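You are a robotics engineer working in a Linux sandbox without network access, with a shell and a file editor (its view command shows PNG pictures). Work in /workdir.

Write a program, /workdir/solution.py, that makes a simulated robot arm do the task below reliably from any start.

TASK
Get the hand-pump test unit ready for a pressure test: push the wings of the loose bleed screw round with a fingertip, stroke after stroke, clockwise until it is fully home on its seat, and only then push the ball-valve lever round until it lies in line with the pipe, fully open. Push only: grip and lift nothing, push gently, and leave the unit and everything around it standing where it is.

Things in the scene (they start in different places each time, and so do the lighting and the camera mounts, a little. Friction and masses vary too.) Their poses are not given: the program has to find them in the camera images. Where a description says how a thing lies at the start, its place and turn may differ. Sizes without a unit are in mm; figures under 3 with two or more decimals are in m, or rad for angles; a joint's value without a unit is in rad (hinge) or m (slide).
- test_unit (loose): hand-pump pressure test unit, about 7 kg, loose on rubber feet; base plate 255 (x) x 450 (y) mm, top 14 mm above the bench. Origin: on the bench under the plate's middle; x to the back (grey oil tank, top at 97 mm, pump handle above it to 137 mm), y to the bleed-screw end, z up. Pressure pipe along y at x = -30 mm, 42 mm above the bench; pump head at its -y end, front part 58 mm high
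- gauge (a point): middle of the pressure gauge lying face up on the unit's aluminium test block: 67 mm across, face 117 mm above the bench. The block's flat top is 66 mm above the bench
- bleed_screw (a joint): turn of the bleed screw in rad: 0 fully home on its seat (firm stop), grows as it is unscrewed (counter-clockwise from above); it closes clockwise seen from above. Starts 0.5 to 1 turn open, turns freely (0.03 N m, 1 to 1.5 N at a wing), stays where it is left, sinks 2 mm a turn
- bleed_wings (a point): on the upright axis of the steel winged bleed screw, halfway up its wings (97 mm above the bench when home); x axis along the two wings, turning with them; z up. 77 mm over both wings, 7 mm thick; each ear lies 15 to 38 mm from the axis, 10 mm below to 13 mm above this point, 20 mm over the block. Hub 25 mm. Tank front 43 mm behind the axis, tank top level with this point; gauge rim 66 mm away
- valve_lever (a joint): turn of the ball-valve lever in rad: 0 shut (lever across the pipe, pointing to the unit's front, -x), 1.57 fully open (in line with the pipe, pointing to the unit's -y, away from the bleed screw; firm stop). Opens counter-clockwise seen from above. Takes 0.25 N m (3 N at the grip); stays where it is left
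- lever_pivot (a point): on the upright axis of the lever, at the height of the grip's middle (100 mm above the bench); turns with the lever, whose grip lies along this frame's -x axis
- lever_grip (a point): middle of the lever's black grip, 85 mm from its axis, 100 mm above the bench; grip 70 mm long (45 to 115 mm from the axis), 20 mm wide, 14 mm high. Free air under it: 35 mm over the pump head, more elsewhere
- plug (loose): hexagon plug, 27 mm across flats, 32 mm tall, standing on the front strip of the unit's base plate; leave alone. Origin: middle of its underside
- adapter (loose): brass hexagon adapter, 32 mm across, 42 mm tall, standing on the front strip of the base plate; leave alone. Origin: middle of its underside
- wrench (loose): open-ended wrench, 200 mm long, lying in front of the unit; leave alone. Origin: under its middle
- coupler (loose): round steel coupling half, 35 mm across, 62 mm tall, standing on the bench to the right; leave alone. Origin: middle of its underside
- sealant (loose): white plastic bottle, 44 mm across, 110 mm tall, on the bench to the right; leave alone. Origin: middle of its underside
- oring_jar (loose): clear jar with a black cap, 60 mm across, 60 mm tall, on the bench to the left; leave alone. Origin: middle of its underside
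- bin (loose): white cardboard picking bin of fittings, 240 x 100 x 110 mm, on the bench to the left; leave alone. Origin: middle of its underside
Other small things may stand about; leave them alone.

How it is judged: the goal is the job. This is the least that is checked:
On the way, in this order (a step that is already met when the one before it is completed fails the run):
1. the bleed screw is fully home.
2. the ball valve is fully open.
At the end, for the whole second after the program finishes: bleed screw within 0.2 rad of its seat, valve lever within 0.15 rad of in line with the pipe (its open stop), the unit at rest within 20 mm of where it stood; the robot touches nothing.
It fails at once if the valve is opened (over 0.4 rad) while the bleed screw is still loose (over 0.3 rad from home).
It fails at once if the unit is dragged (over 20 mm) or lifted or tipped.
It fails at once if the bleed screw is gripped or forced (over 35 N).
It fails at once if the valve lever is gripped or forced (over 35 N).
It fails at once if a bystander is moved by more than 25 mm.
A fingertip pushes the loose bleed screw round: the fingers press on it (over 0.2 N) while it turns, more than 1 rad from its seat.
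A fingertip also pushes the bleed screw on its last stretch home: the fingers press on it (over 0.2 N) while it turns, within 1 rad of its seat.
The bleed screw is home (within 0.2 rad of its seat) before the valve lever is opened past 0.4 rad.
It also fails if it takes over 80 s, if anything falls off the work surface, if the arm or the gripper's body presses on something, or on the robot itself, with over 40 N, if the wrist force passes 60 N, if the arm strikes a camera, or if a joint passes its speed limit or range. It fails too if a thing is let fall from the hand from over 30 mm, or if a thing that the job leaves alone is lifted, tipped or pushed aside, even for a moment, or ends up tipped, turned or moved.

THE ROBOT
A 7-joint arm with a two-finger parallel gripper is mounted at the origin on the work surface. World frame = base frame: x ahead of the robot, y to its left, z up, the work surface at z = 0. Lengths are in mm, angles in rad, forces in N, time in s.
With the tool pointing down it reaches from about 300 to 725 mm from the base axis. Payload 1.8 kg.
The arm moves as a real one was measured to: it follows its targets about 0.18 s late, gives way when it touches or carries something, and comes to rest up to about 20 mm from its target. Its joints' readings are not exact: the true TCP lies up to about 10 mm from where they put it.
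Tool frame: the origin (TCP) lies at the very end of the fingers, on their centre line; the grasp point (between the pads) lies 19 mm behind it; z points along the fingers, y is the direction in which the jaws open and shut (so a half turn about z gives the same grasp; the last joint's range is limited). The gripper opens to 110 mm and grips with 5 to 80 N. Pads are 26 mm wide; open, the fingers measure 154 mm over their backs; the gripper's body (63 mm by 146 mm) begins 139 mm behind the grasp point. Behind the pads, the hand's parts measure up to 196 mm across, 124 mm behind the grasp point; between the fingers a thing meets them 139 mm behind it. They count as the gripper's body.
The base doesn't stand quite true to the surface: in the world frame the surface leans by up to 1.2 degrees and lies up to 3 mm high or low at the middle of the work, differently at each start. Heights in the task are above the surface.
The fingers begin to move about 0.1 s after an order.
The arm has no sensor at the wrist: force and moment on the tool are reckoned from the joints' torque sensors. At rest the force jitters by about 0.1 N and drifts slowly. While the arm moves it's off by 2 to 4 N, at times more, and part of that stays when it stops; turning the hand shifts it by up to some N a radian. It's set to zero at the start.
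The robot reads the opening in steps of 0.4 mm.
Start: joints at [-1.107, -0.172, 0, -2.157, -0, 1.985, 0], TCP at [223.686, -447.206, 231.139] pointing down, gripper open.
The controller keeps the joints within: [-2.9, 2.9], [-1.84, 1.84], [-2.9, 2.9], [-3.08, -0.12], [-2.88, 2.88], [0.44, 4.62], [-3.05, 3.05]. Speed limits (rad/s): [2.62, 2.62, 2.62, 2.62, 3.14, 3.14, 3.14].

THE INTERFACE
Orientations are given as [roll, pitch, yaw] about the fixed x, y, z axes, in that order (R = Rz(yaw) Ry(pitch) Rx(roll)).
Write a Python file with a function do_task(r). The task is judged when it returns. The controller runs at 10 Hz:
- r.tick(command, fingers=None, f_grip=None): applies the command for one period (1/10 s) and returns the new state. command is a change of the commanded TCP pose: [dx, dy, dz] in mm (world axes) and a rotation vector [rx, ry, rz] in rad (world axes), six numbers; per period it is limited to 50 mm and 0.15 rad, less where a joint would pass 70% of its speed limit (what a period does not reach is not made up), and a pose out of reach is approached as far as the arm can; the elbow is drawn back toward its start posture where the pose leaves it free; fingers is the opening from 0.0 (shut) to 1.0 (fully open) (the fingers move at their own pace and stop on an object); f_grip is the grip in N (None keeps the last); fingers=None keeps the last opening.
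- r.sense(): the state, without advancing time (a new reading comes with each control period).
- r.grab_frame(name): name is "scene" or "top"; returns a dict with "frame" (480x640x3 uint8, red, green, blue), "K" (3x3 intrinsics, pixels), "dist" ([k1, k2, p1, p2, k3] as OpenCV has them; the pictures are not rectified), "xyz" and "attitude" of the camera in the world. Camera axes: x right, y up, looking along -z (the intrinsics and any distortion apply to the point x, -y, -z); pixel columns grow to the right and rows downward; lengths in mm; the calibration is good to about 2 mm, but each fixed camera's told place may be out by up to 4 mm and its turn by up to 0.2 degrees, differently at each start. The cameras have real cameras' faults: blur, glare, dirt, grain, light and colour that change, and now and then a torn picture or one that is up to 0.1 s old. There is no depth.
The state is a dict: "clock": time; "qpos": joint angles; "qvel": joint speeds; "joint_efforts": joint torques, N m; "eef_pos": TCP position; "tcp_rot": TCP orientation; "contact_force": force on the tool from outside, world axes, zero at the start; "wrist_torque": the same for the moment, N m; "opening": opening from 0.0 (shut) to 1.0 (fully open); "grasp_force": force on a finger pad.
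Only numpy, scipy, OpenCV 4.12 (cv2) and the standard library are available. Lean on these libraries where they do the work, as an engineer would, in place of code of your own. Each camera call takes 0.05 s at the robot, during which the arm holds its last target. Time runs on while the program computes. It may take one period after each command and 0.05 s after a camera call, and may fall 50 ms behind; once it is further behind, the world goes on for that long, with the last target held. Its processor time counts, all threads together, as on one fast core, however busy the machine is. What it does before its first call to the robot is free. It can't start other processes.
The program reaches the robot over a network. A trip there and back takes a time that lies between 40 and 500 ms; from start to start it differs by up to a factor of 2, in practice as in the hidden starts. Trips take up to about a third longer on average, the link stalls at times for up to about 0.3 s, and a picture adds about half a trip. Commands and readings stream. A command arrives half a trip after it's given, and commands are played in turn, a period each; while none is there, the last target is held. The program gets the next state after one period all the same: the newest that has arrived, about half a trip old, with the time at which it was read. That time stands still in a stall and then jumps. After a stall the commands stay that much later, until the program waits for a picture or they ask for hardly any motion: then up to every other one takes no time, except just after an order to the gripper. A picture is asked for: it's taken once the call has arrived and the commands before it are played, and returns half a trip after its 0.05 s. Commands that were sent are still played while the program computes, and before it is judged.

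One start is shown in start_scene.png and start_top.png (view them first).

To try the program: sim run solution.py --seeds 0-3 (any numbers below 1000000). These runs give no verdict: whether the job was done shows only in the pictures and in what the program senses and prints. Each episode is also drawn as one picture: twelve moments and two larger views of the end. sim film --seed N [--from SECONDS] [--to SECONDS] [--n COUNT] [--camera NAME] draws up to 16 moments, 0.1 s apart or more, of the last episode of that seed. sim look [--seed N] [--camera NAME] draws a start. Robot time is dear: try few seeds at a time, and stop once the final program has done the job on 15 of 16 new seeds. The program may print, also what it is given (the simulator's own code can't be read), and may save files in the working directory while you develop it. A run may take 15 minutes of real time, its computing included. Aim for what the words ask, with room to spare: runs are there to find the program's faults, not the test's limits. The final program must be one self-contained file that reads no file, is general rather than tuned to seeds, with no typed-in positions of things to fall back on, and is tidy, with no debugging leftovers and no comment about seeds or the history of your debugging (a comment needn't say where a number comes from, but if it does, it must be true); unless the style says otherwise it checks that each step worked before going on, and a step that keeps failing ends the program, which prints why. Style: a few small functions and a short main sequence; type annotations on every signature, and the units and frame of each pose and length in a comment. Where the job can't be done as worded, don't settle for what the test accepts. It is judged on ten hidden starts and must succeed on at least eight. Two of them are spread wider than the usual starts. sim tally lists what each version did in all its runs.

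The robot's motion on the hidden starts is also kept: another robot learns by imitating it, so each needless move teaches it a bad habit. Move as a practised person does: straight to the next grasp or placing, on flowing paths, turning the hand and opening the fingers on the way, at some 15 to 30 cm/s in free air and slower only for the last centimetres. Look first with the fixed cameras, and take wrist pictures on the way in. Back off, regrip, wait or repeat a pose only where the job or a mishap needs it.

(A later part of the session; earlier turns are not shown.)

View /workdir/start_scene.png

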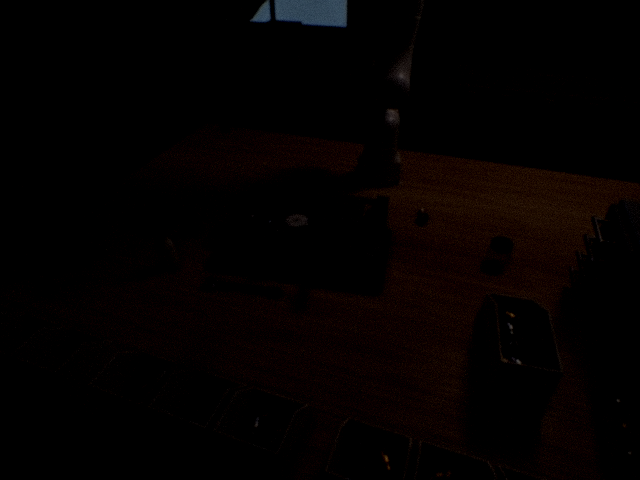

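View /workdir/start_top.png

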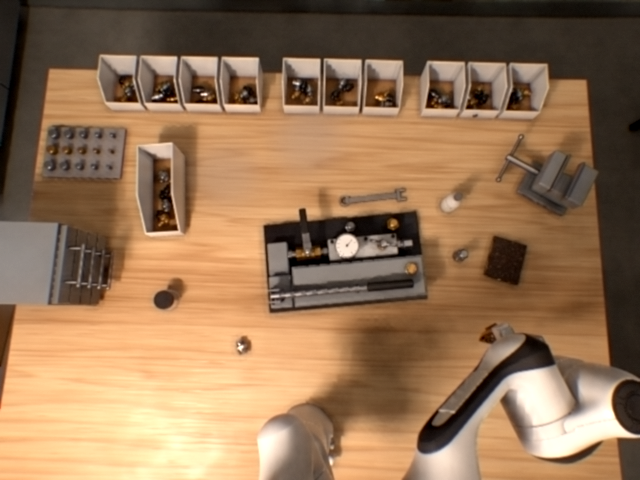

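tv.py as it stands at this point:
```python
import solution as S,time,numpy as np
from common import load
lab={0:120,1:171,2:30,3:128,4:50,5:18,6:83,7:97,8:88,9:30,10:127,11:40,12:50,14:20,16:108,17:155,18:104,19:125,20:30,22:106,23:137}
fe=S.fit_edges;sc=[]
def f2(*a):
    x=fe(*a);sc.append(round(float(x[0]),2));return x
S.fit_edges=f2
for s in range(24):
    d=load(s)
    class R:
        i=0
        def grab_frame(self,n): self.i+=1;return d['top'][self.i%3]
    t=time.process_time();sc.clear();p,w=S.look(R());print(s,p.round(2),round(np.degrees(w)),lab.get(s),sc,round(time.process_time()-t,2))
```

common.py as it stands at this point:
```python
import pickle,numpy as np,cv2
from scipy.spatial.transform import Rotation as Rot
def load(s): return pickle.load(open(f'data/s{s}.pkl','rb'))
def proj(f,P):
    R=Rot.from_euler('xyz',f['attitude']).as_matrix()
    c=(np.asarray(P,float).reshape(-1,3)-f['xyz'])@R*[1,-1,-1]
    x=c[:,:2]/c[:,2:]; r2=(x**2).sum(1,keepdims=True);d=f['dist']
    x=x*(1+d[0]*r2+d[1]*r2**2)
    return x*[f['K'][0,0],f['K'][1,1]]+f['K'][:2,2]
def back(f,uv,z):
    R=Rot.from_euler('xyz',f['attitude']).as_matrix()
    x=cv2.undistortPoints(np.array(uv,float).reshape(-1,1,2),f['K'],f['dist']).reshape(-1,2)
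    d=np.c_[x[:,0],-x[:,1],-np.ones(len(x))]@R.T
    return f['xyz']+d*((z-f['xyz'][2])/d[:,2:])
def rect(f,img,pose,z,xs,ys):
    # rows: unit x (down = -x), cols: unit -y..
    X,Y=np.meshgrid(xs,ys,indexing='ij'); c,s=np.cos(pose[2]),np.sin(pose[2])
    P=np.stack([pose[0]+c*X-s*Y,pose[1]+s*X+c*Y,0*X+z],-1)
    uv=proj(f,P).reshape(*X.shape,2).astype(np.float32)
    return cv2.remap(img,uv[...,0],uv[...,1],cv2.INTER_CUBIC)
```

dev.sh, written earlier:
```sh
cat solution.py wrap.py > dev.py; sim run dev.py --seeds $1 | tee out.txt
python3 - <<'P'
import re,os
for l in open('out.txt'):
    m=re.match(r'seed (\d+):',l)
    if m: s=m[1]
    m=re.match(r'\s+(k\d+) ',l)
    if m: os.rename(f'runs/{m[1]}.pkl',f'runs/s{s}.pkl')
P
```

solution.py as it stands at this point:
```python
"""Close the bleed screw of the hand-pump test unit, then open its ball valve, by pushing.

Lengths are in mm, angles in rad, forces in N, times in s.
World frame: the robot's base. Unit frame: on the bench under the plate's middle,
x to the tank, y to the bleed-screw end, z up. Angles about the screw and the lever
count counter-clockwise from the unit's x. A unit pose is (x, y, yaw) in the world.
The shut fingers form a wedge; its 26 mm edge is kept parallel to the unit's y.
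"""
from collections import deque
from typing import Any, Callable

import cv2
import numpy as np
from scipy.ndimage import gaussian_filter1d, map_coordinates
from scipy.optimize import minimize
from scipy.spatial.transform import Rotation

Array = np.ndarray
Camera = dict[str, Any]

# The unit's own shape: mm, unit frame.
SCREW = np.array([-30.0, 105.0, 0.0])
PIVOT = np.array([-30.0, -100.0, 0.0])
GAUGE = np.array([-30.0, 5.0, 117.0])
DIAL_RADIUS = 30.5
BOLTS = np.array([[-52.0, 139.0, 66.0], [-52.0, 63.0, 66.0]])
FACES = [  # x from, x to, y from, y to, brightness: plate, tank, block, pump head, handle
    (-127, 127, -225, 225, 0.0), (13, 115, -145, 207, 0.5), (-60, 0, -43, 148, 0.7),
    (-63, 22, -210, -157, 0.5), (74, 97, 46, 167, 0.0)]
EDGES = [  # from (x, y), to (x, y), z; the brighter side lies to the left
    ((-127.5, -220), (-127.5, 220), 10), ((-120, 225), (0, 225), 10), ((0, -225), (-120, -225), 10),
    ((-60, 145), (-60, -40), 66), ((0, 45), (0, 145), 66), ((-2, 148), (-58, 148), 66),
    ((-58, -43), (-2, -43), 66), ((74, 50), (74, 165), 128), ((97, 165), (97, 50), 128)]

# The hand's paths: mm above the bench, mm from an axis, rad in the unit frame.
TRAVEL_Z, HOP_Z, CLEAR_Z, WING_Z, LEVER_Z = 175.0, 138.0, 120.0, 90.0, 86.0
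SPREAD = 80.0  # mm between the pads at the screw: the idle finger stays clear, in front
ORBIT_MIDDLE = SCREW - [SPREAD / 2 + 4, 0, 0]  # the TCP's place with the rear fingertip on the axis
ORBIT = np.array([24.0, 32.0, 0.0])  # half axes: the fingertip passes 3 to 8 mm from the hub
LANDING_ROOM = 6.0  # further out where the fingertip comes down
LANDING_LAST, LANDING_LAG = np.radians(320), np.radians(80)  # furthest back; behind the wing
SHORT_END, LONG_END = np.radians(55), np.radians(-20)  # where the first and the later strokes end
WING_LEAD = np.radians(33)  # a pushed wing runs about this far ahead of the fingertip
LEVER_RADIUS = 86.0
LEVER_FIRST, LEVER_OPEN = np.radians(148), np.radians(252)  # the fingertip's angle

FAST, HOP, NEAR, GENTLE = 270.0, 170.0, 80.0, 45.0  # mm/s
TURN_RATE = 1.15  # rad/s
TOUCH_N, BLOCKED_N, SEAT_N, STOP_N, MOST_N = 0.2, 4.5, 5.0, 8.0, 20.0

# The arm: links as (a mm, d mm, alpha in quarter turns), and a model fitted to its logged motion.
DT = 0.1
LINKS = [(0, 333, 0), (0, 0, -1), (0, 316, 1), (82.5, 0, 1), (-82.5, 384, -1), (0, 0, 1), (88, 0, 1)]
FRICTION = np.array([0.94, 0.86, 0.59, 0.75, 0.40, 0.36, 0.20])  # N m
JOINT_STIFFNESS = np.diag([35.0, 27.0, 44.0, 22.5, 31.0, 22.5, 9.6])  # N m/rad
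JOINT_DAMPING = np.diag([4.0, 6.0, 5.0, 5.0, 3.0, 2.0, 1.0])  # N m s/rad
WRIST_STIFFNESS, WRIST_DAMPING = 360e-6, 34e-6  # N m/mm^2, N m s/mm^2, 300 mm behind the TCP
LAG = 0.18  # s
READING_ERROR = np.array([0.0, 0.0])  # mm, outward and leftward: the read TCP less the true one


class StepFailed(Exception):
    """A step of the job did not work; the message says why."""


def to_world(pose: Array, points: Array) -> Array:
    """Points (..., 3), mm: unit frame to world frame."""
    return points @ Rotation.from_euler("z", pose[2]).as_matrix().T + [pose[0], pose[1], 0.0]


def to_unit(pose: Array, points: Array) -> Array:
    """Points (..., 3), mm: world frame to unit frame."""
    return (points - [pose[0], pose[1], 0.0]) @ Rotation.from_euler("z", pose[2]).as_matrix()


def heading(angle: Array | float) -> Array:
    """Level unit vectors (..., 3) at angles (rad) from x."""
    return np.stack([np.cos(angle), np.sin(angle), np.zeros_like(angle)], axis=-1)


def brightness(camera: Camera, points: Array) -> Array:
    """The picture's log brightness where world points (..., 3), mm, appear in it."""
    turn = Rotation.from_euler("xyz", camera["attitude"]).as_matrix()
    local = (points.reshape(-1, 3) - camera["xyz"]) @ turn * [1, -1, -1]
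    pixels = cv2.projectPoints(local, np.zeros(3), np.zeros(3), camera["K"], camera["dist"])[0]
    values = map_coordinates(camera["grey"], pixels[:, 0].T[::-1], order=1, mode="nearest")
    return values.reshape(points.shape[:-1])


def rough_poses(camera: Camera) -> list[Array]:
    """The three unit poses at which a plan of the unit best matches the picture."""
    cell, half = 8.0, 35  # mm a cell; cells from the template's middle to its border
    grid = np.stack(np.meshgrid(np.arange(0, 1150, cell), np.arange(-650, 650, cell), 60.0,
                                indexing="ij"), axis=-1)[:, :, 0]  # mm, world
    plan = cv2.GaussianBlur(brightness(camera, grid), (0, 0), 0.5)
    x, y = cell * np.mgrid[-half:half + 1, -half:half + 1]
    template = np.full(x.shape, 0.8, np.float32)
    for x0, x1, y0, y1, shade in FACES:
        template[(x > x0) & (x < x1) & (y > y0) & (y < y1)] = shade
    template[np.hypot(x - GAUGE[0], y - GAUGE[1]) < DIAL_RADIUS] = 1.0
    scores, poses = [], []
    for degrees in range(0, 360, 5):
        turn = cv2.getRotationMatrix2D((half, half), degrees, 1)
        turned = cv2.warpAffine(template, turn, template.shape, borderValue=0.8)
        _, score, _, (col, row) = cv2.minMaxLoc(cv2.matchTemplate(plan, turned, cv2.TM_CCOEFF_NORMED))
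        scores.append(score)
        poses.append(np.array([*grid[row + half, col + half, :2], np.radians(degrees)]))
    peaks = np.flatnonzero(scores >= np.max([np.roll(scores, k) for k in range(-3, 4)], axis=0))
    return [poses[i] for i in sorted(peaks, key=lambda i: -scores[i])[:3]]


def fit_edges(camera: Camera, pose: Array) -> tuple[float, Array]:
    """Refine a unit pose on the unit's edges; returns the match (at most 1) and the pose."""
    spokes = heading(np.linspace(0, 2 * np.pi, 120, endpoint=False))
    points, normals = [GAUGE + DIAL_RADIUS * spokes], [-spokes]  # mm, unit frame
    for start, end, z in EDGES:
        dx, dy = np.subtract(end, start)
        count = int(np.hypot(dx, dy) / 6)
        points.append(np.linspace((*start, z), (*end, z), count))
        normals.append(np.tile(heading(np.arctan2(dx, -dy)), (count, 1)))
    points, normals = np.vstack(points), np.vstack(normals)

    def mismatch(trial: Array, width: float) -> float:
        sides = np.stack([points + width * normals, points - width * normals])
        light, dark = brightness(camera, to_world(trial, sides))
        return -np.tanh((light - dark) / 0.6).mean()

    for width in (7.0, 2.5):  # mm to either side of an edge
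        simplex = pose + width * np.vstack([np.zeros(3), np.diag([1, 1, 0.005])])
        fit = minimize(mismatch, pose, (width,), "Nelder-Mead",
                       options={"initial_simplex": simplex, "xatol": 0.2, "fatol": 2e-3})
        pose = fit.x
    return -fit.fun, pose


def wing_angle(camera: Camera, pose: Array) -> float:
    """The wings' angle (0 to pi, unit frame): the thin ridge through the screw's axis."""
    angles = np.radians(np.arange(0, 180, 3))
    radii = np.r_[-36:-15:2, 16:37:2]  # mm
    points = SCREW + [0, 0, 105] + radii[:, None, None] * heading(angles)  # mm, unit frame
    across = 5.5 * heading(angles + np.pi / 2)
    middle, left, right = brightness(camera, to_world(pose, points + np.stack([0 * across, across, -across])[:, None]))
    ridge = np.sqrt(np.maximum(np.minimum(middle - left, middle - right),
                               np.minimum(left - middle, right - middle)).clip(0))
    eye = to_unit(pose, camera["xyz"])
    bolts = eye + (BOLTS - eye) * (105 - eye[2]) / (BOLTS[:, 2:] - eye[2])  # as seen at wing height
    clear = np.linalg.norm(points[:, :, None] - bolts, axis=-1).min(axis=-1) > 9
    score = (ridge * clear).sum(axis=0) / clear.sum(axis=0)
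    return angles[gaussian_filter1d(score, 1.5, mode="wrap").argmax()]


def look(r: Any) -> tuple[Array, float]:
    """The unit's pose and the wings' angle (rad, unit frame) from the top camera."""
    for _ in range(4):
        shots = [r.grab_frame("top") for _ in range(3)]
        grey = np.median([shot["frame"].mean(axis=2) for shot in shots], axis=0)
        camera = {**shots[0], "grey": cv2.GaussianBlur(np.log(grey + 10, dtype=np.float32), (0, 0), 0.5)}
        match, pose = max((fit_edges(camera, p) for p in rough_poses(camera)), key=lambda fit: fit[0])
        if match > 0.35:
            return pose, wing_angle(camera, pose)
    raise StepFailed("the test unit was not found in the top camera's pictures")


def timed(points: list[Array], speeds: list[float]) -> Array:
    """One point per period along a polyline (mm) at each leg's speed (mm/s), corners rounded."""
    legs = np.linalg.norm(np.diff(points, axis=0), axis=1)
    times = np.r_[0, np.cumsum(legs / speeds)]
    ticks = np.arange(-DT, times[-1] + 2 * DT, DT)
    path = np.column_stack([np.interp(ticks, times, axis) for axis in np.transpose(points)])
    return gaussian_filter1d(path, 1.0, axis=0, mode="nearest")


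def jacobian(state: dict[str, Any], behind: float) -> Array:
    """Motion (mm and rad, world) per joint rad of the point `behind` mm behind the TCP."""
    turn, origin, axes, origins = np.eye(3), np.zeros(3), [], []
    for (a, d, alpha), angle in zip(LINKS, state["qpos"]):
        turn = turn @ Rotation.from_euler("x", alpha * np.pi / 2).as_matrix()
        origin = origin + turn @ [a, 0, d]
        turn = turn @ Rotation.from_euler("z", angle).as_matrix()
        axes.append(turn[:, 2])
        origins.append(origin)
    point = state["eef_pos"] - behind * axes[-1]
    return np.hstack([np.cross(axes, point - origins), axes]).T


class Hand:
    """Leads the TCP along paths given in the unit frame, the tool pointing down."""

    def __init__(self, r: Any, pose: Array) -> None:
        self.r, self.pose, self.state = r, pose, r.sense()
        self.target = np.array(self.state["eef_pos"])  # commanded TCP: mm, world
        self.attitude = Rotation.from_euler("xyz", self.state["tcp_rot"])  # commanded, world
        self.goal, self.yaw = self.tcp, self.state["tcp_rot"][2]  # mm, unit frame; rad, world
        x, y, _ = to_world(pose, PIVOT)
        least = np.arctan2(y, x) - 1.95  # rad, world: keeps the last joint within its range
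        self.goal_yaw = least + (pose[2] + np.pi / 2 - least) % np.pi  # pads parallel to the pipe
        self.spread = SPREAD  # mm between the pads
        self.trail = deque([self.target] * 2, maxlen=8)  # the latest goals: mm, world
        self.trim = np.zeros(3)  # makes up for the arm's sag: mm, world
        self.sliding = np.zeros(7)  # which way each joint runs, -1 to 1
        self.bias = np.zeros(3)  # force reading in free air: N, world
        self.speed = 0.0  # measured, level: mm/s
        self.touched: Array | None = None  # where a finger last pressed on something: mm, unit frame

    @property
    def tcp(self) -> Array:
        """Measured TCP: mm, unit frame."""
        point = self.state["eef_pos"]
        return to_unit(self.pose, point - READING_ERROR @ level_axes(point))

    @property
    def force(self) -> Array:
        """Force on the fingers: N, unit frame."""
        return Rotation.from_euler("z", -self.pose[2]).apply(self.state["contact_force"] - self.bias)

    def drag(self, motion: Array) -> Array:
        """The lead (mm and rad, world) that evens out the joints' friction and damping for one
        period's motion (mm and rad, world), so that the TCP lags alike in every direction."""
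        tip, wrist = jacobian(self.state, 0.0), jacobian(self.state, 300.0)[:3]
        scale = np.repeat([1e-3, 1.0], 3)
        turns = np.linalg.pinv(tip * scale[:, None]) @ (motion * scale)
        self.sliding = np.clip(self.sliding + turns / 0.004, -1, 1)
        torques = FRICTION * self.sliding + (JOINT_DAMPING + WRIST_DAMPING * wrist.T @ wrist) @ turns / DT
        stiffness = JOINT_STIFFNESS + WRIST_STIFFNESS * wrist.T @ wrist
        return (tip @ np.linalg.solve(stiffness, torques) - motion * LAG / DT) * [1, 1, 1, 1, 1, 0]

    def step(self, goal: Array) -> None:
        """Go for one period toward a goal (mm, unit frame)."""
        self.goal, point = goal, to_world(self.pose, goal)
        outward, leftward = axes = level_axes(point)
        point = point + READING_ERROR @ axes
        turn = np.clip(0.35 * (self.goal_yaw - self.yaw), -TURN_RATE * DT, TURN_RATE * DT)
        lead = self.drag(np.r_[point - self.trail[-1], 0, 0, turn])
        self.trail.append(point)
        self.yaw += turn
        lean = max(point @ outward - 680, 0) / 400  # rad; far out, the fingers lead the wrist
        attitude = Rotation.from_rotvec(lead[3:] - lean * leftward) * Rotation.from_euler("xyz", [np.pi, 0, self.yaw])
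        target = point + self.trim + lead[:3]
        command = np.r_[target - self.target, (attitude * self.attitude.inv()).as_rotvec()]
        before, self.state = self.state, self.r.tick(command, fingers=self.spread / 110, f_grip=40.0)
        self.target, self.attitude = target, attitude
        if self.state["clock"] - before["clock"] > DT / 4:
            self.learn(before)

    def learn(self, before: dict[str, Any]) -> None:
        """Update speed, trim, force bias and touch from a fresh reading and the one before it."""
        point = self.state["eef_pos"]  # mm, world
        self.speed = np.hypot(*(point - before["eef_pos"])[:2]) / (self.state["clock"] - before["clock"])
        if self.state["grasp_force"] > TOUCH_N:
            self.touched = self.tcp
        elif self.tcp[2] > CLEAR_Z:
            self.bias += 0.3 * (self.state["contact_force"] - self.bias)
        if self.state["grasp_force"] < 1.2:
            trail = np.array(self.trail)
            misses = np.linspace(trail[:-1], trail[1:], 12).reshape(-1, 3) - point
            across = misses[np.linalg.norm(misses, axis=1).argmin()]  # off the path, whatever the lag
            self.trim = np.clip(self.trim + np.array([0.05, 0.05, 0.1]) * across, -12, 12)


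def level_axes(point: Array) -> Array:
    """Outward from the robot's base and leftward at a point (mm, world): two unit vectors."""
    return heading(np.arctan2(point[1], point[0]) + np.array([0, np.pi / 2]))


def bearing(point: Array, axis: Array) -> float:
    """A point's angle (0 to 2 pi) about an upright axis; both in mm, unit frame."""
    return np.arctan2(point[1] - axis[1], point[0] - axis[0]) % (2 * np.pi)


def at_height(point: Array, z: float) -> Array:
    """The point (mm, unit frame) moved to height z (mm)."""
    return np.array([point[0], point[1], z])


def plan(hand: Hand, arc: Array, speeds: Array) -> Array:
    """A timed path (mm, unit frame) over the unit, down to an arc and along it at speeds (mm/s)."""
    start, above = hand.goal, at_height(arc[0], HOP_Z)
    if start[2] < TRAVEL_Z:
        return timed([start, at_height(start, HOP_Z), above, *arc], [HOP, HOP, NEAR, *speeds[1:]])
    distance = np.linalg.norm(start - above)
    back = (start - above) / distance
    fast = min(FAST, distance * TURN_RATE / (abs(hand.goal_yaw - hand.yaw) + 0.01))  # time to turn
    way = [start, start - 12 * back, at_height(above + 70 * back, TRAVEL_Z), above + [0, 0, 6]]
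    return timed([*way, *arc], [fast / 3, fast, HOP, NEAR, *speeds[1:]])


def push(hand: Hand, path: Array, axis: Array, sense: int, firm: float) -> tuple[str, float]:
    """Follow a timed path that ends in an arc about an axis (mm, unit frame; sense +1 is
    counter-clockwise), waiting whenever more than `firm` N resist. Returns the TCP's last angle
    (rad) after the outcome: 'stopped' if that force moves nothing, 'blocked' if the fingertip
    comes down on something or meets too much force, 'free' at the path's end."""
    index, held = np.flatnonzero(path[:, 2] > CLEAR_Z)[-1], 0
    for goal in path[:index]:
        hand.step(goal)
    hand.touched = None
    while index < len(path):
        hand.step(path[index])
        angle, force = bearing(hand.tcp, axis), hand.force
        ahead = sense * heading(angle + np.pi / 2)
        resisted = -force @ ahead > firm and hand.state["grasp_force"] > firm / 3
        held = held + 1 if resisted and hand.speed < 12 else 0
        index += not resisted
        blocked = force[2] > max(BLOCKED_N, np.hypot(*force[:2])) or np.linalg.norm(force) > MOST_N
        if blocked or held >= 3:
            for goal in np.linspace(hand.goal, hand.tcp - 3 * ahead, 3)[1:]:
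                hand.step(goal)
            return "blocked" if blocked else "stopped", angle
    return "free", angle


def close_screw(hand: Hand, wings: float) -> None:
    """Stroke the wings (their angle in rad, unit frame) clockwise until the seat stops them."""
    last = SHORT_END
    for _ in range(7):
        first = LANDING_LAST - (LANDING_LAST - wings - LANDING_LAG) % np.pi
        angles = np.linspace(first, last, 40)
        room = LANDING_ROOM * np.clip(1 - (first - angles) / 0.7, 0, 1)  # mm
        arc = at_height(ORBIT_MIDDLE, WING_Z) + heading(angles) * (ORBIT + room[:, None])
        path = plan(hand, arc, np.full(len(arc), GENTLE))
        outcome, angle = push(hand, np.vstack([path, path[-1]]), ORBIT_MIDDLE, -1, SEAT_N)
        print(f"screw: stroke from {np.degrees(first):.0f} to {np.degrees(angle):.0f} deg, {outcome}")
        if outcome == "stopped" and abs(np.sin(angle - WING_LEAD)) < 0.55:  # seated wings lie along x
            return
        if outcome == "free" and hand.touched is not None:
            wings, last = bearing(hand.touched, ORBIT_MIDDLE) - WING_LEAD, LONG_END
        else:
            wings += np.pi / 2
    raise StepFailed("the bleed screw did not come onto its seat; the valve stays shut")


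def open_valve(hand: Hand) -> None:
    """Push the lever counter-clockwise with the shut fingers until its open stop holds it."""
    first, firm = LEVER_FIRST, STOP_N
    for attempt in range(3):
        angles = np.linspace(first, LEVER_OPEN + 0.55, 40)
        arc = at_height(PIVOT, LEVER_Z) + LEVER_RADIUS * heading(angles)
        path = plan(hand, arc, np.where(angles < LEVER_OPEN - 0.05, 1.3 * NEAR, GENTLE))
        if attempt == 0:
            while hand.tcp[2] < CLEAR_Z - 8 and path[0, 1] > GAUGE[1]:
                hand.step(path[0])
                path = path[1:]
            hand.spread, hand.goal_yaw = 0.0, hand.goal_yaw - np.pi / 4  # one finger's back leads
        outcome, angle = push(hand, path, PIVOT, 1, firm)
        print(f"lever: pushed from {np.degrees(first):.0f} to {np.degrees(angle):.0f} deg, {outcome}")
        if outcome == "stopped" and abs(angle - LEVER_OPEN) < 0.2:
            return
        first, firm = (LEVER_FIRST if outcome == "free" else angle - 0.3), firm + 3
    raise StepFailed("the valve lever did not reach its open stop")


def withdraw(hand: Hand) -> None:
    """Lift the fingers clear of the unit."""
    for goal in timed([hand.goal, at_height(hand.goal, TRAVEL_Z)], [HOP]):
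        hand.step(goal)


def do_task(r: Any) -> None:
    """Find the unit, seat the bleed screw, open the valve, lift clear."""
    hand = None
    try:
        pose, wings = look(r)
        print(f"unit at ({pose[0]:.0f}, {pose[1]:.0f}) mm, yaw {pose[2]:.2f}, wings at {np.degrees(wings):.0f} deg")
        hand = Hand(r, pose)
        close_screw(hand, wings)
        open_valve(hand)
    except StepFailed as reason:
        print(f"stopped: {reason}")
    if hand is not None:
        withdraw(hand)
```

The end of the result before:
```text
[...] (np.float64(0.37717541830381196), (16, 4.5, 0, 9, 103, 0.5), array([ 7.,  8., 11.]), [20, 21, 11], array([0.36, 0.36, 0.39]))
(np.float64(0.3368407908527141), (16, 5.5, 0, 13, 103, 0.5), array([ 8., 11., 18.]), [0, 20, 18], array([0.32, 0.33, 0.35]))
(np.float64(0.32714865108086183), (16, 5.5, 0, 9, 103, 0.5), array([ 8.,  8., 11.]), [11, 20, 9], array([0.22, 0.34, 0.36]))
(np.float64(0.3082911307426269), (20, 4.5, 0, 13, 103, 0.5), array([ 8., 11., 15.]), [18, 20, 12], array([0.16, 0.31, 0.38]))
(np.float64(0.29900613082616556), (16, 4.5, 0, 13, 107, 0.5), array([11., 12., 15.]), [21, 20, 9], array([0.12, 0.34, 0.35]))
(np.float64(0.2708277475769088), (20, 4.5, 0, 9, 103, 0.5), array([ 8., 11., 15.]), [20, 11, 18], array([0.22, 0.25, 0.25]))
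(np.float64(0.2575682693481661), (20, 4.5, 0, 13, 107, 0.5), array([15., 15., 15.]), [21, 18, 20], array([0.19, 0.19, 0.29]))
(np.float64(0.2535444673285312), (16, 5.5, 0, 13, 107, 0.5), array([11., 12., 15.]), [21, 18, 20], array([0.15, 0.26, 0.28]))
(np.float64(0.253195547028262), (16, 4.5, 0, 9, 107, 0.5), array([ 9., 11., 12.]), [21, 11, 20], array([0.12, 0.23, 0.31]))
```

```bash
cd /workdir; python3 - <<'E'
s=open('solution.py').read()
a=s.index("    points = SCREW + [0, 0, 105]");b=s.index("    clear = np")
s=s[:a]+'''    height = 103.0  # mm, of the wings' upper part
    points = SCREW + [0, 0, height] + radii[:, None, None] * heading(angles)  # mm, unit frame
    across = 4.5 * heading(angles + np.pi / 2)  # mm
    middle, left, right = brightness(camera, to_world(pose, np.stack([points, points + across, points - across])))
    bright, dark = middle - np.maximum(left, right), np.minimum(left, right) - middle
    ridge = np.sqrt(np.maximum(bright, dark).clip(0)) + 0.5 * np.sqrt(abs(2 * middle - left - right))
    eye = to_unit(pose, camera["xyz"])  # mm, unit frame
    bolts = eye + (BOLTS - eye) * (height - eye[2]) / (BOLTS[:, 2:] - eye[2])  # as seen at that height
'''+s[b:]
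open('solution.py','w').write(s)
E
python3 tv.py | awk '{print}' | cut -c1-70; V=1 python3 tune.py "[None]" | sed 's/\] \[.*//'
```

```text
0 [587.46   3.02   4.9 ] 117 120 [0.6, 0.18, 0.07] 0.15
1 [ 7.0758e+02 -1.1480e+01  2.7000e-01] 171 171 [0.68, 0.2, 0.27] 0.13
2 [5.7176e+02 2.5000e-01 3.5000e-01] 30 30 [0.75, 0.35] 0.1
3 [575.49 -29.35   1.49] 129 128 [0.75, 0.26, 0.3] 0.12
4 [635.49 -38.93   0.85] 51 50 [0.74, 0.28] 0.1
5 [551.6   41.09   1.69] 18 18 [0.69, 0.27, 0.05] 0.12
6 [536.6  -26.97   2.25] 87 83 [0.71, 0.27, 0.13] 0.13
7 [564.82 -20.65   1.71] 96 97 [0.7, 0.27, 0.14] 0.12
8 [538.03 167.58   2.57] 87 88 [0.78, 0.31, 0.13] 0.13
9 [469.67 -79.54   2.9 ] 30 30 [0.68, 0.33, 0.08] 0.12
10 [ 557.09 -112.26    4.33] 138 127 [0.8, 0.27] 0.1
11 [487.59  64.94   4.22] 45 40 [0.41, 0.2, 0.03] 0.12
12 [529.02  32.07   1.44] 51 50 [0.67, 0.25] 0.11
13 [616.75  99.19   4.05] 30 None [0.2, 0.63] 0.11
14 [555.44  44.22   4.5 ] 12 20 [0.69, 0.33, 0.17] 0.12
15 [566.53   2.46   3.  ] 144 None [0.26, 0.56, 0.12] 0.13
16 [544.28 -85.52   2.8 ] 108 108 [0.68, 0.27, 0.2] 0.13
17 [628.51 -56.35   0.65] 156 155 [0.76, 0.26, 0.1] 0.12
18 [520.51 113.49   3.8 ] 102 104 [0.66, 0.28] 0.1
19 [6.8413e+02 9.3960e+01 8.0000e-02] 126 125 [0.77, 0.27, 0.23] 0.12
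20 [589.79  48.66   4.37] 30 30 [0.69, 0.33, 0.05] 0.11
21 [603.82 -26.85   3.84] 42 None [0.21, 0.52, 0.07] 0.13
22 [ 528.18 -147.21    4.22] 105 106 [0.65, 0.27, 0.1] 0.12
23 [560.27 -40.07   5.89] 144 137 [0.61, 0.27] 0.11
None [ 2.1 -0.1 -4.7  3.7 -0.1 -2.4] worst -8.9 5.6 -3.7
2 [ 1  1  1  0  0 -1 -1 -1 -2 -1 -1 -1 -2 -2 -2 -2 -1 -1  0  1  2  4  4  4  4  4  3  2  0  0  0  0  0  0  0  0  1  1  0  0  0  0  0  0  1  2  3  2  2  1  1  1  1  1  1  1  1
10 [-1  0 -1 -1 -1 -1  0  0  0  0  0  0  0  0 -1 -2 -3 -4 -5 -6 -7 -7 -4 -1  1  3 -2 -1 -1 -2 -1 -1 -1  0  0  0  0  1  1  2  2  2  1  0 -1 -3 -4 -6 -6 -3 -1  0  2  3  2  1  0 -1 -1 -1  0  0
18 [-2 -3 -2  0  1  2  3  3  3  3  3  3  4  2  0 -1 -1 -1 -1  0  1  0  0  0 -1 -1  0  0  0  0  0  1  1  2  2  3  3  3  3  3  3  3  2  1  0  0  0  0
4 [ 2  2  1  1  0 -1 -1 -1 -1 -2 -2 -2 -2 -3 -2 -2 -2 -2 -2 -1  0  1  1  1  1  1  1  2  2  2  1  1  0  0  0  0 -1 -1 -1 -1 -2 -1 -1 -1 -1  0  1  2  2  2  1  1  0
8 [ 2  1  0 -1 -1 -1 -1  0  0  0  1  2  3  4  4  4  4  4  3  3  2  2  1  1  1  0 -1 -2 -2  2 -1 -2 -3 -2 -2 -1 -1 -1  0  1  2  3  3  3  3  3  2  2  2  1  1  1  1  0 -1 -1 -2 -1  0  0  1  1  1
16 [ 1  1  1  2  3  4  4  4  4  4  4  3  3  3  3  3  4  3  3  2  1  0 -1 -1 -2 -2 -1 -1 -1 -1  0  0  1  2  3  3  4  4  3  3  2  3  2  1  0  0 -1 -1 -1 -1 -1 -1  0  0
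0 [ 1  1  0 -1 -2 -2 -1 -1 -1 -1  0  0  0  0 -1 -3 -4 -5 -6 -8 -8 -5 -2  0  0 -1 -1 -1 -2 -3 -2 -2 -1  0  0  1  1  1  2  2  2  1  0 -2 -3 -5 -7 -6 -3 -1  1  2  4  4  4  3  2  1  0  0
12 [-1 -1  0  2  2  3  3  2  1  1  1  1  2  1  0 -2 -2 -3 -3 -3 -3 -2 -1 -1 -1 -1  0  1  2  2  2  2  2  1  1  1  1  1  1  2  1  0 -1 -2 -2 -2 -2 -2 -1 -1  0  0  0  0  0  0  0  1  1  2
20 [-1 -1  0  1  3  4  3  3  2  1  0  0  0 -1 -2 -4 -4 -5 -6 -6 -7 -8 -8 -6 -3  0  2  4 -4 -4 -2 -1  0  1  1  1  1  0  1  1  1  1  0 -1 -2 -3 -4 -5 -6 -6 -4 -2  0  2  4  3  3  1  0  0
6 [-2 -1 -1  0  1  1  1  1  2  2  1  0  0  1  0 -1 -2 -1  0  0  1  1  1  2  2  2  2  2  2  2  1  1  1  1  1  2  3  2  1  1  0  0  0  1  0  0  0 -1 -1 -1 -1 -2 -1 -1  0  1
14 [ 2  2  2  1  0 -2 -3 -4 -5 -5 -6 -7 -8 -9 -9 -5 -3 -1  1  3 -3 -2 -1 -1 -1 -1 -1  0  0  0  0  1  2  1  0 -1 -2 -3 -4 -6 -7 -8 -6 -4 -1  1  3  3  3  2  1  0  0 -1 -1 -2
22 [-1 -1 -1 -1 -2 -2 -1 -1  0  0  1  1  2  1  0 -2 -3 -5 -7 -8 -8 -5 -2  0  3  4 -2 -1 -1 -1 -1 -2 -1 -1  0  0  0  1  2  3  3  2  0 -2 -4 -6 -7 -8 -6 -3  0  2  4  5  6  4  3  2  2  2  1  1
```

```bash
cd /workdir; python3 - <<'E'
s=open('solution.py').read()
a=s.index("        turn = np.clip(0.35");b=s.index("        target = point + self.trim")
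s=s[:a]+'''        self.yaw += np.clip(0.35 * (self.goal_yaw - self.yaw), -TURN_RATE * DT, TURN_RATE * DT)
        lean = max(point @ outward - 700, 0) / 600  # rad; far out, the fingers lead the wrist
        aim = Rotation.from_rotvec(-lean * leftward) * Rotation.from_euler("xyz", [np.pi, 0, self.yaw])
        lead = self.drag(np.r_[point - self.trail[-1], (aim * self.aim.inv()).as_rotvec()])
        self.trail.append(point)
        self.aim, attitude = aim, Rotation.from_rotvec(lead[3:]) * aim
'''+s[b:]
s=s.replace('''  # commanded, world
''','''  # commanded, world
        self.aim = self.attitude  # wanted, world
''')
open('solution.py','w').write(s)
E
python3 tune.py "[None]"; bash dev.sh 9,10,1,18; python3 show.py 9,10,1,18
```

View /workdir/m.png

```text
None [ 1.5  0.7 -2.1  3.7 -0.1 -2.5] worst -3.2 4.9 -3.7
seed 9: ran (18.62 s, 0.08 s of it while the program computed)
  peaks (forces smoothed over 0.04 s; joint_speed as a share of its limit): {'wrist_N': 11.59, 'joint_speed': 0.46}
  printed:
    unit at (470, -80) mm, yaw 2.90, wings at 30 deg
    screw: stroke from 290 to 85 deg, free
    screw: stroke from 312 to 204 deg, stopped
    lever: pushed from 148 to 249 deg, stopped
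    k317541 t=14.9
seed 10: ran (20.52 s, 0.07 s of it while the program computed)
  peaks (forces smoothed over 0.04 s; joint_speed as a share of its limit): {'wrist_N': 12.12, 'joint_speed': 0.41}
  printed:
    unit at (557, -112) mm, yaw 4.33, wings at 138 deg
    screw: stroke from 218 to 84 deg, free
    screw: stroke from 311 to 55 deg, stopped
    lever: pushed from 148 to 251 deg, stopped
    k345383 t=17.1
seed 1: ran (23.17 s, 0.1 s of it while the program computed)
  peaks (forces smoothed over 0.04 s; joint_speed as a share of its limit): {'wrist_N': 13.07, 'joint_speed': 0.35}
  printed:
    unit at (708, -11) mm, yaw 0.27, wings at 171 deg
    screw: stroke from 251 to 69 deg, free
    screw: stroke from 296 to 5 deg, free
    screw: stroke from 232 to 233 deg, stopped
    lever: pushed from 148 to 257 deg, stopped
    k313313 t=19.6
seed 18: ran (21.67 s, 0.07 s of it while the program computed)
  peaks (forces smoothed over 0.04 s; joint_speed as a share of its limit): {'wrist_N': 14.73, 'joint_speed': 0.44}
  printed:
    unit at (521, 113) mm, yaw 3.80, wings at 102 deg
    screw: stroke from 182 to 93 deg, free
    screw: stroke from 320 to 54 deg, stopped
    lever: pushed from 148 to 249 deg, stopped
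    k291116 t=17.1
seed 1 drawn, picture: /workdir/pics/film_34_1.png
seed 9 drawn, picture: /workdir/pics/film_34_9.png
seed 10 drawn, picture: /workdir/pics/film_34_10.png
seed 18 drawn, picture: /workdir/pics/film_34_18.png
4 run
9 end wings 0.0 moved [ 0.1 -0.  -0. ]
10 end wings 0.0 moved [-0.1 -0.1 -0. ]
1 end wings 0.0 moved [ 0.  0. -0.]
18 end wings 0.0 moved [-0.2 -0.  -0. ]
```

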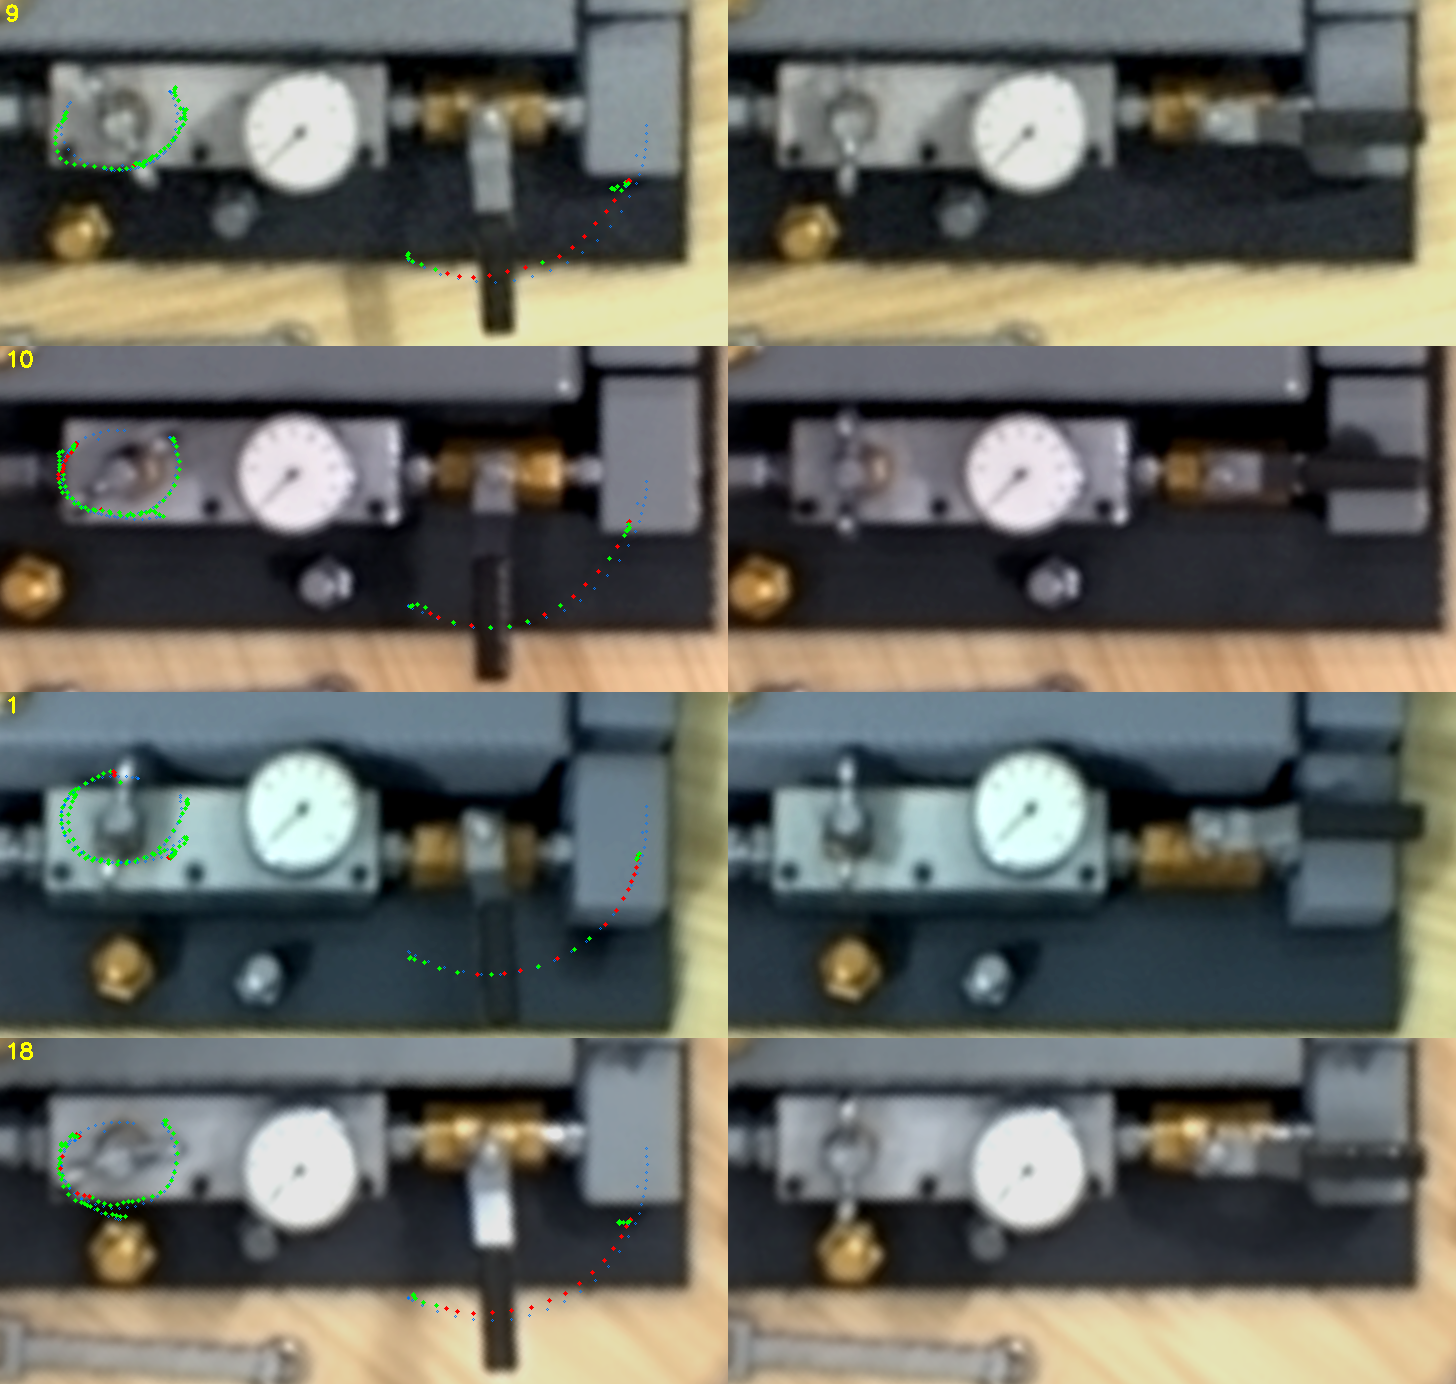

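```bash
cd /workdir; cat > off.py <<'E'
import pickle,glob,numpy as np,solution as S
np.set_printoptions(precision=1,suppress=True,linewidth=200)
A=[];b=[];nm=[]
for f in sorted(glob.glob('runs/s*')):
    d=pickle.load(open(f,'rb'));p=d['pose'];L=d['log'];sd=f[6:-4]
    T=np.array([S.to_unit(p,l['s']['eef_pos']) for l in L]);g=np.array([l['s']['grasp_force'] for l in L])
    for kind,m in(('s',T[:,1]>20),('l',T[:,1]<-20)):
        if kind=='l' and sd=='3':continue
        i=np.flatnonzero(m&(g>3))[-1];j=max(range(i-6,i+1),key=lambda k:g[k]);t=T[j];w=L[j]['s']['eef_pos'];ax=S.level_axes(w)
        u=S.heading(p[2]+(np.pi/2 if kind=='s' else 0))
        if kind=='s': A.append([*(ax@u),np.sign(t[0]-S.ORBIT_MIDDLE[0]) if sd!='3' else -1,0]);b.append(t[1]-105)
        else: A.append([*(ax@u),0,1]);b.append(t[0]+30)
        nm.append((sd,kind,round(float(np.hypot(*w[:2])))))
A=np.array(A);b=np.array(b);x=np.linalg.lstsq(A,b,rcond=None)[0];print(x,(b-A@x).std())
for n,a,y in zip(nm,A,b):print(n,a,'%.1f res %.1f'%(y,y-a@x))
E
python3 off.py;  python3 show.py 1 v | sed -n '100,150p'
```

```text
[  9.1  -5.   14.  -24. ] 2.8050272644688534
('1', 's', 597) [-0.2  1.  -1.   0. ] -27.9 res -7.2
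('1', 'l', 737) [0.9 0.5 0.  1. ] -18.6 res 0.2
('10', 's', 706) [ 1.  -0.2  1.   0. ] 23.1 res -0.9
('10', 'l', 414) [-0.4 -0.9  0.   1. ] -26.3 res -3.4
('18', 's', 645) [ 0.5 -0.8  1.   0. ] 21.5 res -1.7
('18', 'l', 544) [-1.  -0.1  0.   1. ] -29.7 res 2.9
('3', 's', 493) [-1.  -0.1 -1.   0. ] -21.4 res 1.4
('4', 's', 518) [-0.8  0.6 -1.   0. ] -24.3 res 0.0
('4', 'l', 757) [0.4 0.9 0.  1. ] -22.0 res 2.4
('5', 's', 485) [-1.  -0.2 -1.   0. ] -22.7 res -1.1
('5', 'l', 733) [-0.1  1.   0.   1. ] -31.9 res -1.9
('6', 's', 497) [-0.6 -0.8  1.   0. ] 8.2 res -4.6
('6', 'l', 713) [-0.6  0.8  0.   1. ] -36.4 res -2.9
('7', 's', 469) [-0.9 -0.3  1.   0. ] 6.3 res -0.6
('7', 'l', 742) [-0.2  1.   0.   1. ] -33.2 res -2.3
('9', 's', 572) [ 0.1 -1.  -1.   0. ] -9.0 res -0.9
('9', 'l', 575) [-0.9  0.4  0.   1. ] -29.4 res 4.9
99 10.55 [-59.1 129.5  90. ] [-71.7 136.3  89.5] r31 a86 F [-1.3  1.2 -0.3] tr [0.7 2.4 2.9] g0.7
100 10.65 [-56.4 126.   90. ] [-67.5 135.4  89.4] r31 a78 F [-1.   1.7 -0.5] tr [0.7 2.4 2.9] g0.8
101 10.75 [-54.1 122.1  90. ] [-63.6 133.9  89.3] r31 a70 F [-0.9  1.5 -0.5] tr [0.7 2.3 3. ] g0.9
102 10.85 [-52.4 118.   90. ] [-60.  131.   89.2] r30 a62 F [-0.2  2.5 -0.2] tr [0.7 2.3 3.1] g0.9
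103 10.95 [-51.2 113.7  90. ] [-57.  127.   89.1] r28 a52 F [-0.8  2.3 -1. ] tr [0.7 2.3 3.2] g0.8
104 11.05 [-50.5 109.3  90. ] [-54.4 122.9  89.1] r27 a42 F [ 0.2  2.7 -0.8] tr [0.7 2.3 3.2] g0.8
105 11.15 [-50.3 104.9  90. ] [-52.2 119.3  89.1] r26 a33 F [-0.2  1.9 -1.4] tr [0.7 2.3 3.3] g0.8
106 11.25 [-50.5 100.6  90. ] [-50.3 116.1  89. ] r26 a25 F [-0.7  1.8 -1.3] tr [0.6 2.2 3.4] g0.8
107 11.35 [-50.9  97.   90. ] [-48.9 112.9  88.9] r26 a17 F [ 0.5  2.1 -1.4] tr [0.5 2.2 3.5] g0.8
108 11.45 [-51.3  94.9  90. ] [-47.9 109.3  88.9] r26 a9 F [ 0.7  1.9 -0.8] tr [0.4 2.1 3.7] g0.9
109 11.55 [-51.4  94.2  90. ] [-47.5 107.7  88.8] r27 a6 F [0.6 3.5 0.1] tr [0.4 2.1 3.7] g1.5
110 11.65 [-51.4  94.2  90. ] [-47.7 107.5  88.9] r26 a5 F [ 1.3  4.3 -1.1] tr [0.4 2.1 3.7] g2.2
111 11.75 [-51.4  94.2  91.1] [-47.7 107.4  88.9] r26 a5 F [ 1.   4.8 -1.4] tr [0.4 2.1 3.7] g2.3
112 11.85 [-51.4  94.2  96.2] [-47.7 107.3  88.9] r26 a5 F [ 0.6  4.4 -1.3] tr [0.4 2.1 3.7] g2.3
113 11.95 [-51.7  94.1 107.8] [-47.7 107.3  89. ] r26 a5 F [ 0.9  4.2 -2.1] tr [0.4 2.1 3.7] g2.2
114 12.05 [-53.2  93.3 122.1] [-47.9 107.3  89.3] r26 a5 F [ 1.   3.8 -2.8] tr [0.4 2.1 3.7] g2.1
115 12.15 [-58.9  90.7 132.7] [-48.5 107.3  90.9] r26 a5 F [ 0.9  3.6 -3.8] tr [0.4 2.1 3.7] g2.0
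116 12.25 [-69.8  85.5 136.8] [-50.2 107.   96.3] r24 a5 F [ 1.   3.6 -3.3] tr [0.4 2.1 3.7] g1.5
117 12.35 [-81.6  80.  136.2] [-53.7 103.8 106.7] r20 a357 F [-0.3  0.5 -2.6] tr [0.6 1.7 3.7] g0.0
118 12.45 [-89.1  76.4 132.2] [-55.6  96.2 121.5] r20 a334 F [ 0.4  0.7 -0.2] tr [0.7 1.6 3.7] g0.0
119 12.55 [-91.8  75.2 125.6] [-60.6  88.1 133.5] r22 a308 F [ 0.6 -0.2  0.3] tr [0.7 1.7 3.7] g0.0
120 12.65 [-92.3  74.9 117.9] [-70.7  81.  138.8] r24 a278 F [-0.5  0.7  0.6] tr [0.6 1.8 3.5] g0.0
121 12.75 [-92.3  74.9 109.9] [-81.9  76.1 137.7] r30 a255 F [-1.3 -0.1  0.1] tr [0.5 2.  3.3] g0.0
122 12.85 [-92.4  75.1 102.1] [-89.   73.8 131.7] r35 a244 F [ 0.8 -0.2 -0.4] tr [0.5 2.1 3.3] g0.0
123 12.95 [-92.8  75.8  95.6] [-91.6  73.7 123.3] r36 a241 F [-0.1 -0.  -0.2] tr [0.5 2.2 3.3] g0.0
124 13.05 [-93.7  77.9  91.7] [-92.9  74.  114.3] r36 a239 F [-0.   0.3  0.1] tr [0.5 2.2 3.3] g0.0
125 13.15 [-95.1  81.3  90.3] [-93.5  74.2 105.6] r36 a238 F [-0.5 -0.4 -0.1] tr [0.5 2.3 3.3] g0.0
126 13.25 [-96.3  85.4  90. ] [-94.1  74.5  98. ] r37 a237 F [ 1.2  0.5 -0.2] tr [0.6 2.4 3.3] g0.0
127 13.35 [-97.1  89.8  90. ] [-95.5  76.1  92.9] r36 a233 F [ 0.4 -3.4  0.9] tr [0.6 2.4 3.3] g2.0
128 13.45 [-97.5  94.3  90. ] [-95.2  76.3  91.6] r36 a234 F [-0.  -5.1  2.1] tr [0.6 2.4 3.3] g2.4
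129 13.55 [-97.7  98.8  90. ] [-95.2  76.5  91.6] r36 a233 F [ 1.  -6.   0.5] tr [0.6 2.4 3.3] g2.9
130 13.65 [-97.8 103.3  90. ] [-95.1  76.5  91.6] r35 a233 F [ 1.  -7.3 -0. ] tr [0.6 2.4 3.3] g3.5
131 13.75 [-97.8 103.3  90. ] [-95.1  76.7  91.6] r35 a233 F [ 0.9 -8.1  0. ] tr [0.6 2.4 3.3] g4.1
132 13.85 [-97.8 103.3  90. ] [-95.   76.9  91.6] r35 a233 F [ 1.  -9.2 -0.6] tr [0.6 2.4 3.3] g4.8
133 13.95 [-95.2  89.2  90.8] [-95.   77.1  91.7] r35 a233 F [  0.5 -10.   -1. ] tr [0.6 2.4 3.3] g5.3
134 14.05 [-92.6  75.1  91.6] [-95.1  77.1  91.8] r35 a233 F [ 0.8 -9.5 -0.9] tr [0.6 2.4 3.3] g5.0
135 14.15 [-92.6  75.1  92.7] [-94.9  76.5  91.8] r35 a234 F [-0.7 -5.4 -0.4] tr [0.6 2.4 3.3] g3.0
136 14.25 [-92.6  75.1  97.8] [-94.4  76.   91.6] r35 a235 F [-0.4 -1.5 -0.3] tr [0.6 2.4 3.3] g1.2
137 14.35 [-92.7  74.8 109.4] [-93.7  75.4  91.7] r36 a236 F [-0.1  0.2 -1.1] tr [0.6 2.4 3.3] g0.0
138 14.45 [-92.8  72.7 123.3] [-93.3  74.6  92.8] r36 a238 F [-1.2  0.6 -1.9] tr [0.7 2.4 3.3] g0.0
139 14.55 [-93.4  65.7 133.2] [-92.6  73.9  95.7] r36 a239 F [-0.4  0.6 -2.6] tr [0.6 2.4 3.3] g0.0
140 14.65 [-94.4  52.7 137.2] [-91.6  73.5 102.1] r36 a241 F [-0.1  0.6 -2.1] tr [0.6 2.5 3.3] g0.0
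141 14.75 [-95.7  36.5 137.9] [-90.6  72.4 112.8] r37 a243 F [ 0.1  0.3 -2.1] tr [0.4 2.6 3.3] g0.0
142 14.85 [-97.   19.7 138. ] [-89.9  68.2 125.1] r40 a247 F [ 0.1  1.5 -0.6] tr [0.3 2.6 3.5] g0.0
143 14.95 [-98.4   2.7 138. ] [-89.4  58.8 134.2] r49 a252 F [-0.2  0.6  0.2] tr [0.  2.6 3.6] g0.0
144 15.05 [-99.7 -14.2 138. ] [-90.2  44.  138.5] r63 a255 F [-0.4  0.7 -0.4] tr [-0.2  2.5  3.5] g0.0
145 15.15 [-101.   -30.5  137.7] [-93.3  25.5 139.7] r82 a256 F [-0.8 -0.7 -0.4] tr [-0.4  2.5  3.3] g0.0
146 15.25 [-102.1  -43.9  136. ] [-96.7   6.7 139.5] r126 a122 F [ 0.1 -0.6 -0.9] tr [-0.4  2.5  3.2] g0.0
147 15.35 [-102.7  -51.5  131.6] [-99.2 -10.9 138.7] r113 a128 F [-0.1 -0.8  0.4] tr [-0.4  2.5  3.1] g0.0
148 15.45 [-102.9  -54.   124.8] [-100.8  -27.1  137.7] r102 a134 F [-0.5 -0.8 -0. ] tr [-0.4  2.5  3.1] g0.0
149 15.55 [-102.9  -54.4  117. ] [-101.6  -41.   136.1] r93 a141 F [-0.7  0.2 -0. ] tr [-0.4  2.5  3.1] g0.0
```

```bash
cd /workdir; python3 - <<'E'
s=open('solution.py').read()
s=s.replace("READING_ERROR = np.array([0.0, 0.0])  # mm, outward and leftward: the read TCP less the true one","READING_ERROR = np.array([9.0, -5.0])  # mm, outward and leftward: read less true TCP, calibrated by touch")
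s=s.replace("np.array([24.0, 32.0, 0.0])  # half axes: the fingertip passes 3 to 8 mm from the hub","np.array([25.0, 33.0, 0.0])  # half axes: the fingertip passes 4 to 9 mm from the hub")
s=s.replace("np.radians(-20)","np.radians(-35)")
s=s.replace('''        light, dark = brightness(camera, to_world(trial, sides))
        return -np.tanh((light - dark) / 0.6).mean()''','''        light, dark = seen = brightness(camera, to_world(trial, sides))
        return -np.tanh((light - dark) / (seen.std() + 0.01)).mean()''')
open('solution.py','w').write(s)
E
cat > tv2.py <<'E'
import solution as S,numpy as np,pickle,cv2
from common import load
poses=pickle.load(open('poses.pkl','rb'));g=np.random.default_rng(0)
lab={0:120,1:171,2:30,3:128,4:50,5:18,6:83,7:97,8:88,9:30,10:127,11:40,12:50,13:31,14:20,15:144,16:108,17:155,18:104,19:125,20:30,21:45,22:106,23:137}
fe=S.fit_edges;sc=[]
def f2(*a):
    x=fe(*a);sc.append(x);return x
S.fit_edges=f2
Y,X=np.mgrid[:480,:640]
def deg(f,m,c):
    f=f.astype(float)
    if m=='dark': f=f*.15-3+g.normal(0,2.5,f.shape)
    if m=='glare': f=f+(170*np.exp(-((X-c[0])**2+(Y-c[1])**2)/2/90**2))[...,None]
    if m=='bright': f=f*2.2
    if m=='blur': f=cv2.GaussianBlur(f,(0,0),1.4)
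    if m=='dirt': w=(.75*np.exp(-((X-c[0])**2+(Y-c[1])**2)/2/25**2))[...,None];f=f*(1-w)+50*w
    return f.clip(0,255).astype(np.uint8)
for m in ('none','dark','glare','bright','blur','dirt'):
  good=[];bad=[];fail=[];wb=0;E=[]
  for s in range(24):
    d=load(s);c=g.uniform((250,170),(390,290))
    class R:
        i=0
        def grab_frame(self,n): self.i+=1;f=d['top'][self.i%3];return {**f,'frame':deg(f['frame'],m,c)}
    sc.clear()
    try:
        p,w=S.look(R());e=np.linalg.norm(S.to_world(p,S.SCREW)-S.to_world(poses[s],S.SCREW));E.append(e);wb+=abs((np.degrees(w)-lab[s]+90)%180-90)>30
        if e>3: fail.append((s,round(e)))
    except S.StepFailed: fail.append(s)
    for v,p in sc: (good if np.linalg.norm(S.to_world(p,S.SCREW)-S.to_world(poses[s],S.SCREW))<4 else bad).append(v)
  print(m,'good',np.sort(good)[:3].round(2),'bad',np.sort(bad)[-3:].round(2),'fail',fail,'wing wrong',wb,'err',np.max(E).round(1))
E
python3 tv2.py
```

```text
none good [0.5  0.53 0.55] bad [0.31 0.34 0.35] fail [] wing wrong 0 err 0.7
dark good [0.51 0.53 0.57] bad [0.36 0.36 0.37] fail [] wing wrong 0 err 0.9
glare good [0.41 0.44 0.48] bad [0.32 0.38 0.41] fail [11, (15, 12), 21] wing wrong 2 err 11.7
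bright good [0.41 0.43 0.45] bad [0.29 0.3  0.32] fail [] wing wrong 2 err 2.5
blur good [0.39 0.42 0.48] bad [0.31 0.32 0.32] fail [] wing wrong 6 err 1.0
dirt good [0.5  0.53 0.54] bad [0.31 0.33 0.34] fail [] wing wrong 0 err 0.8
```

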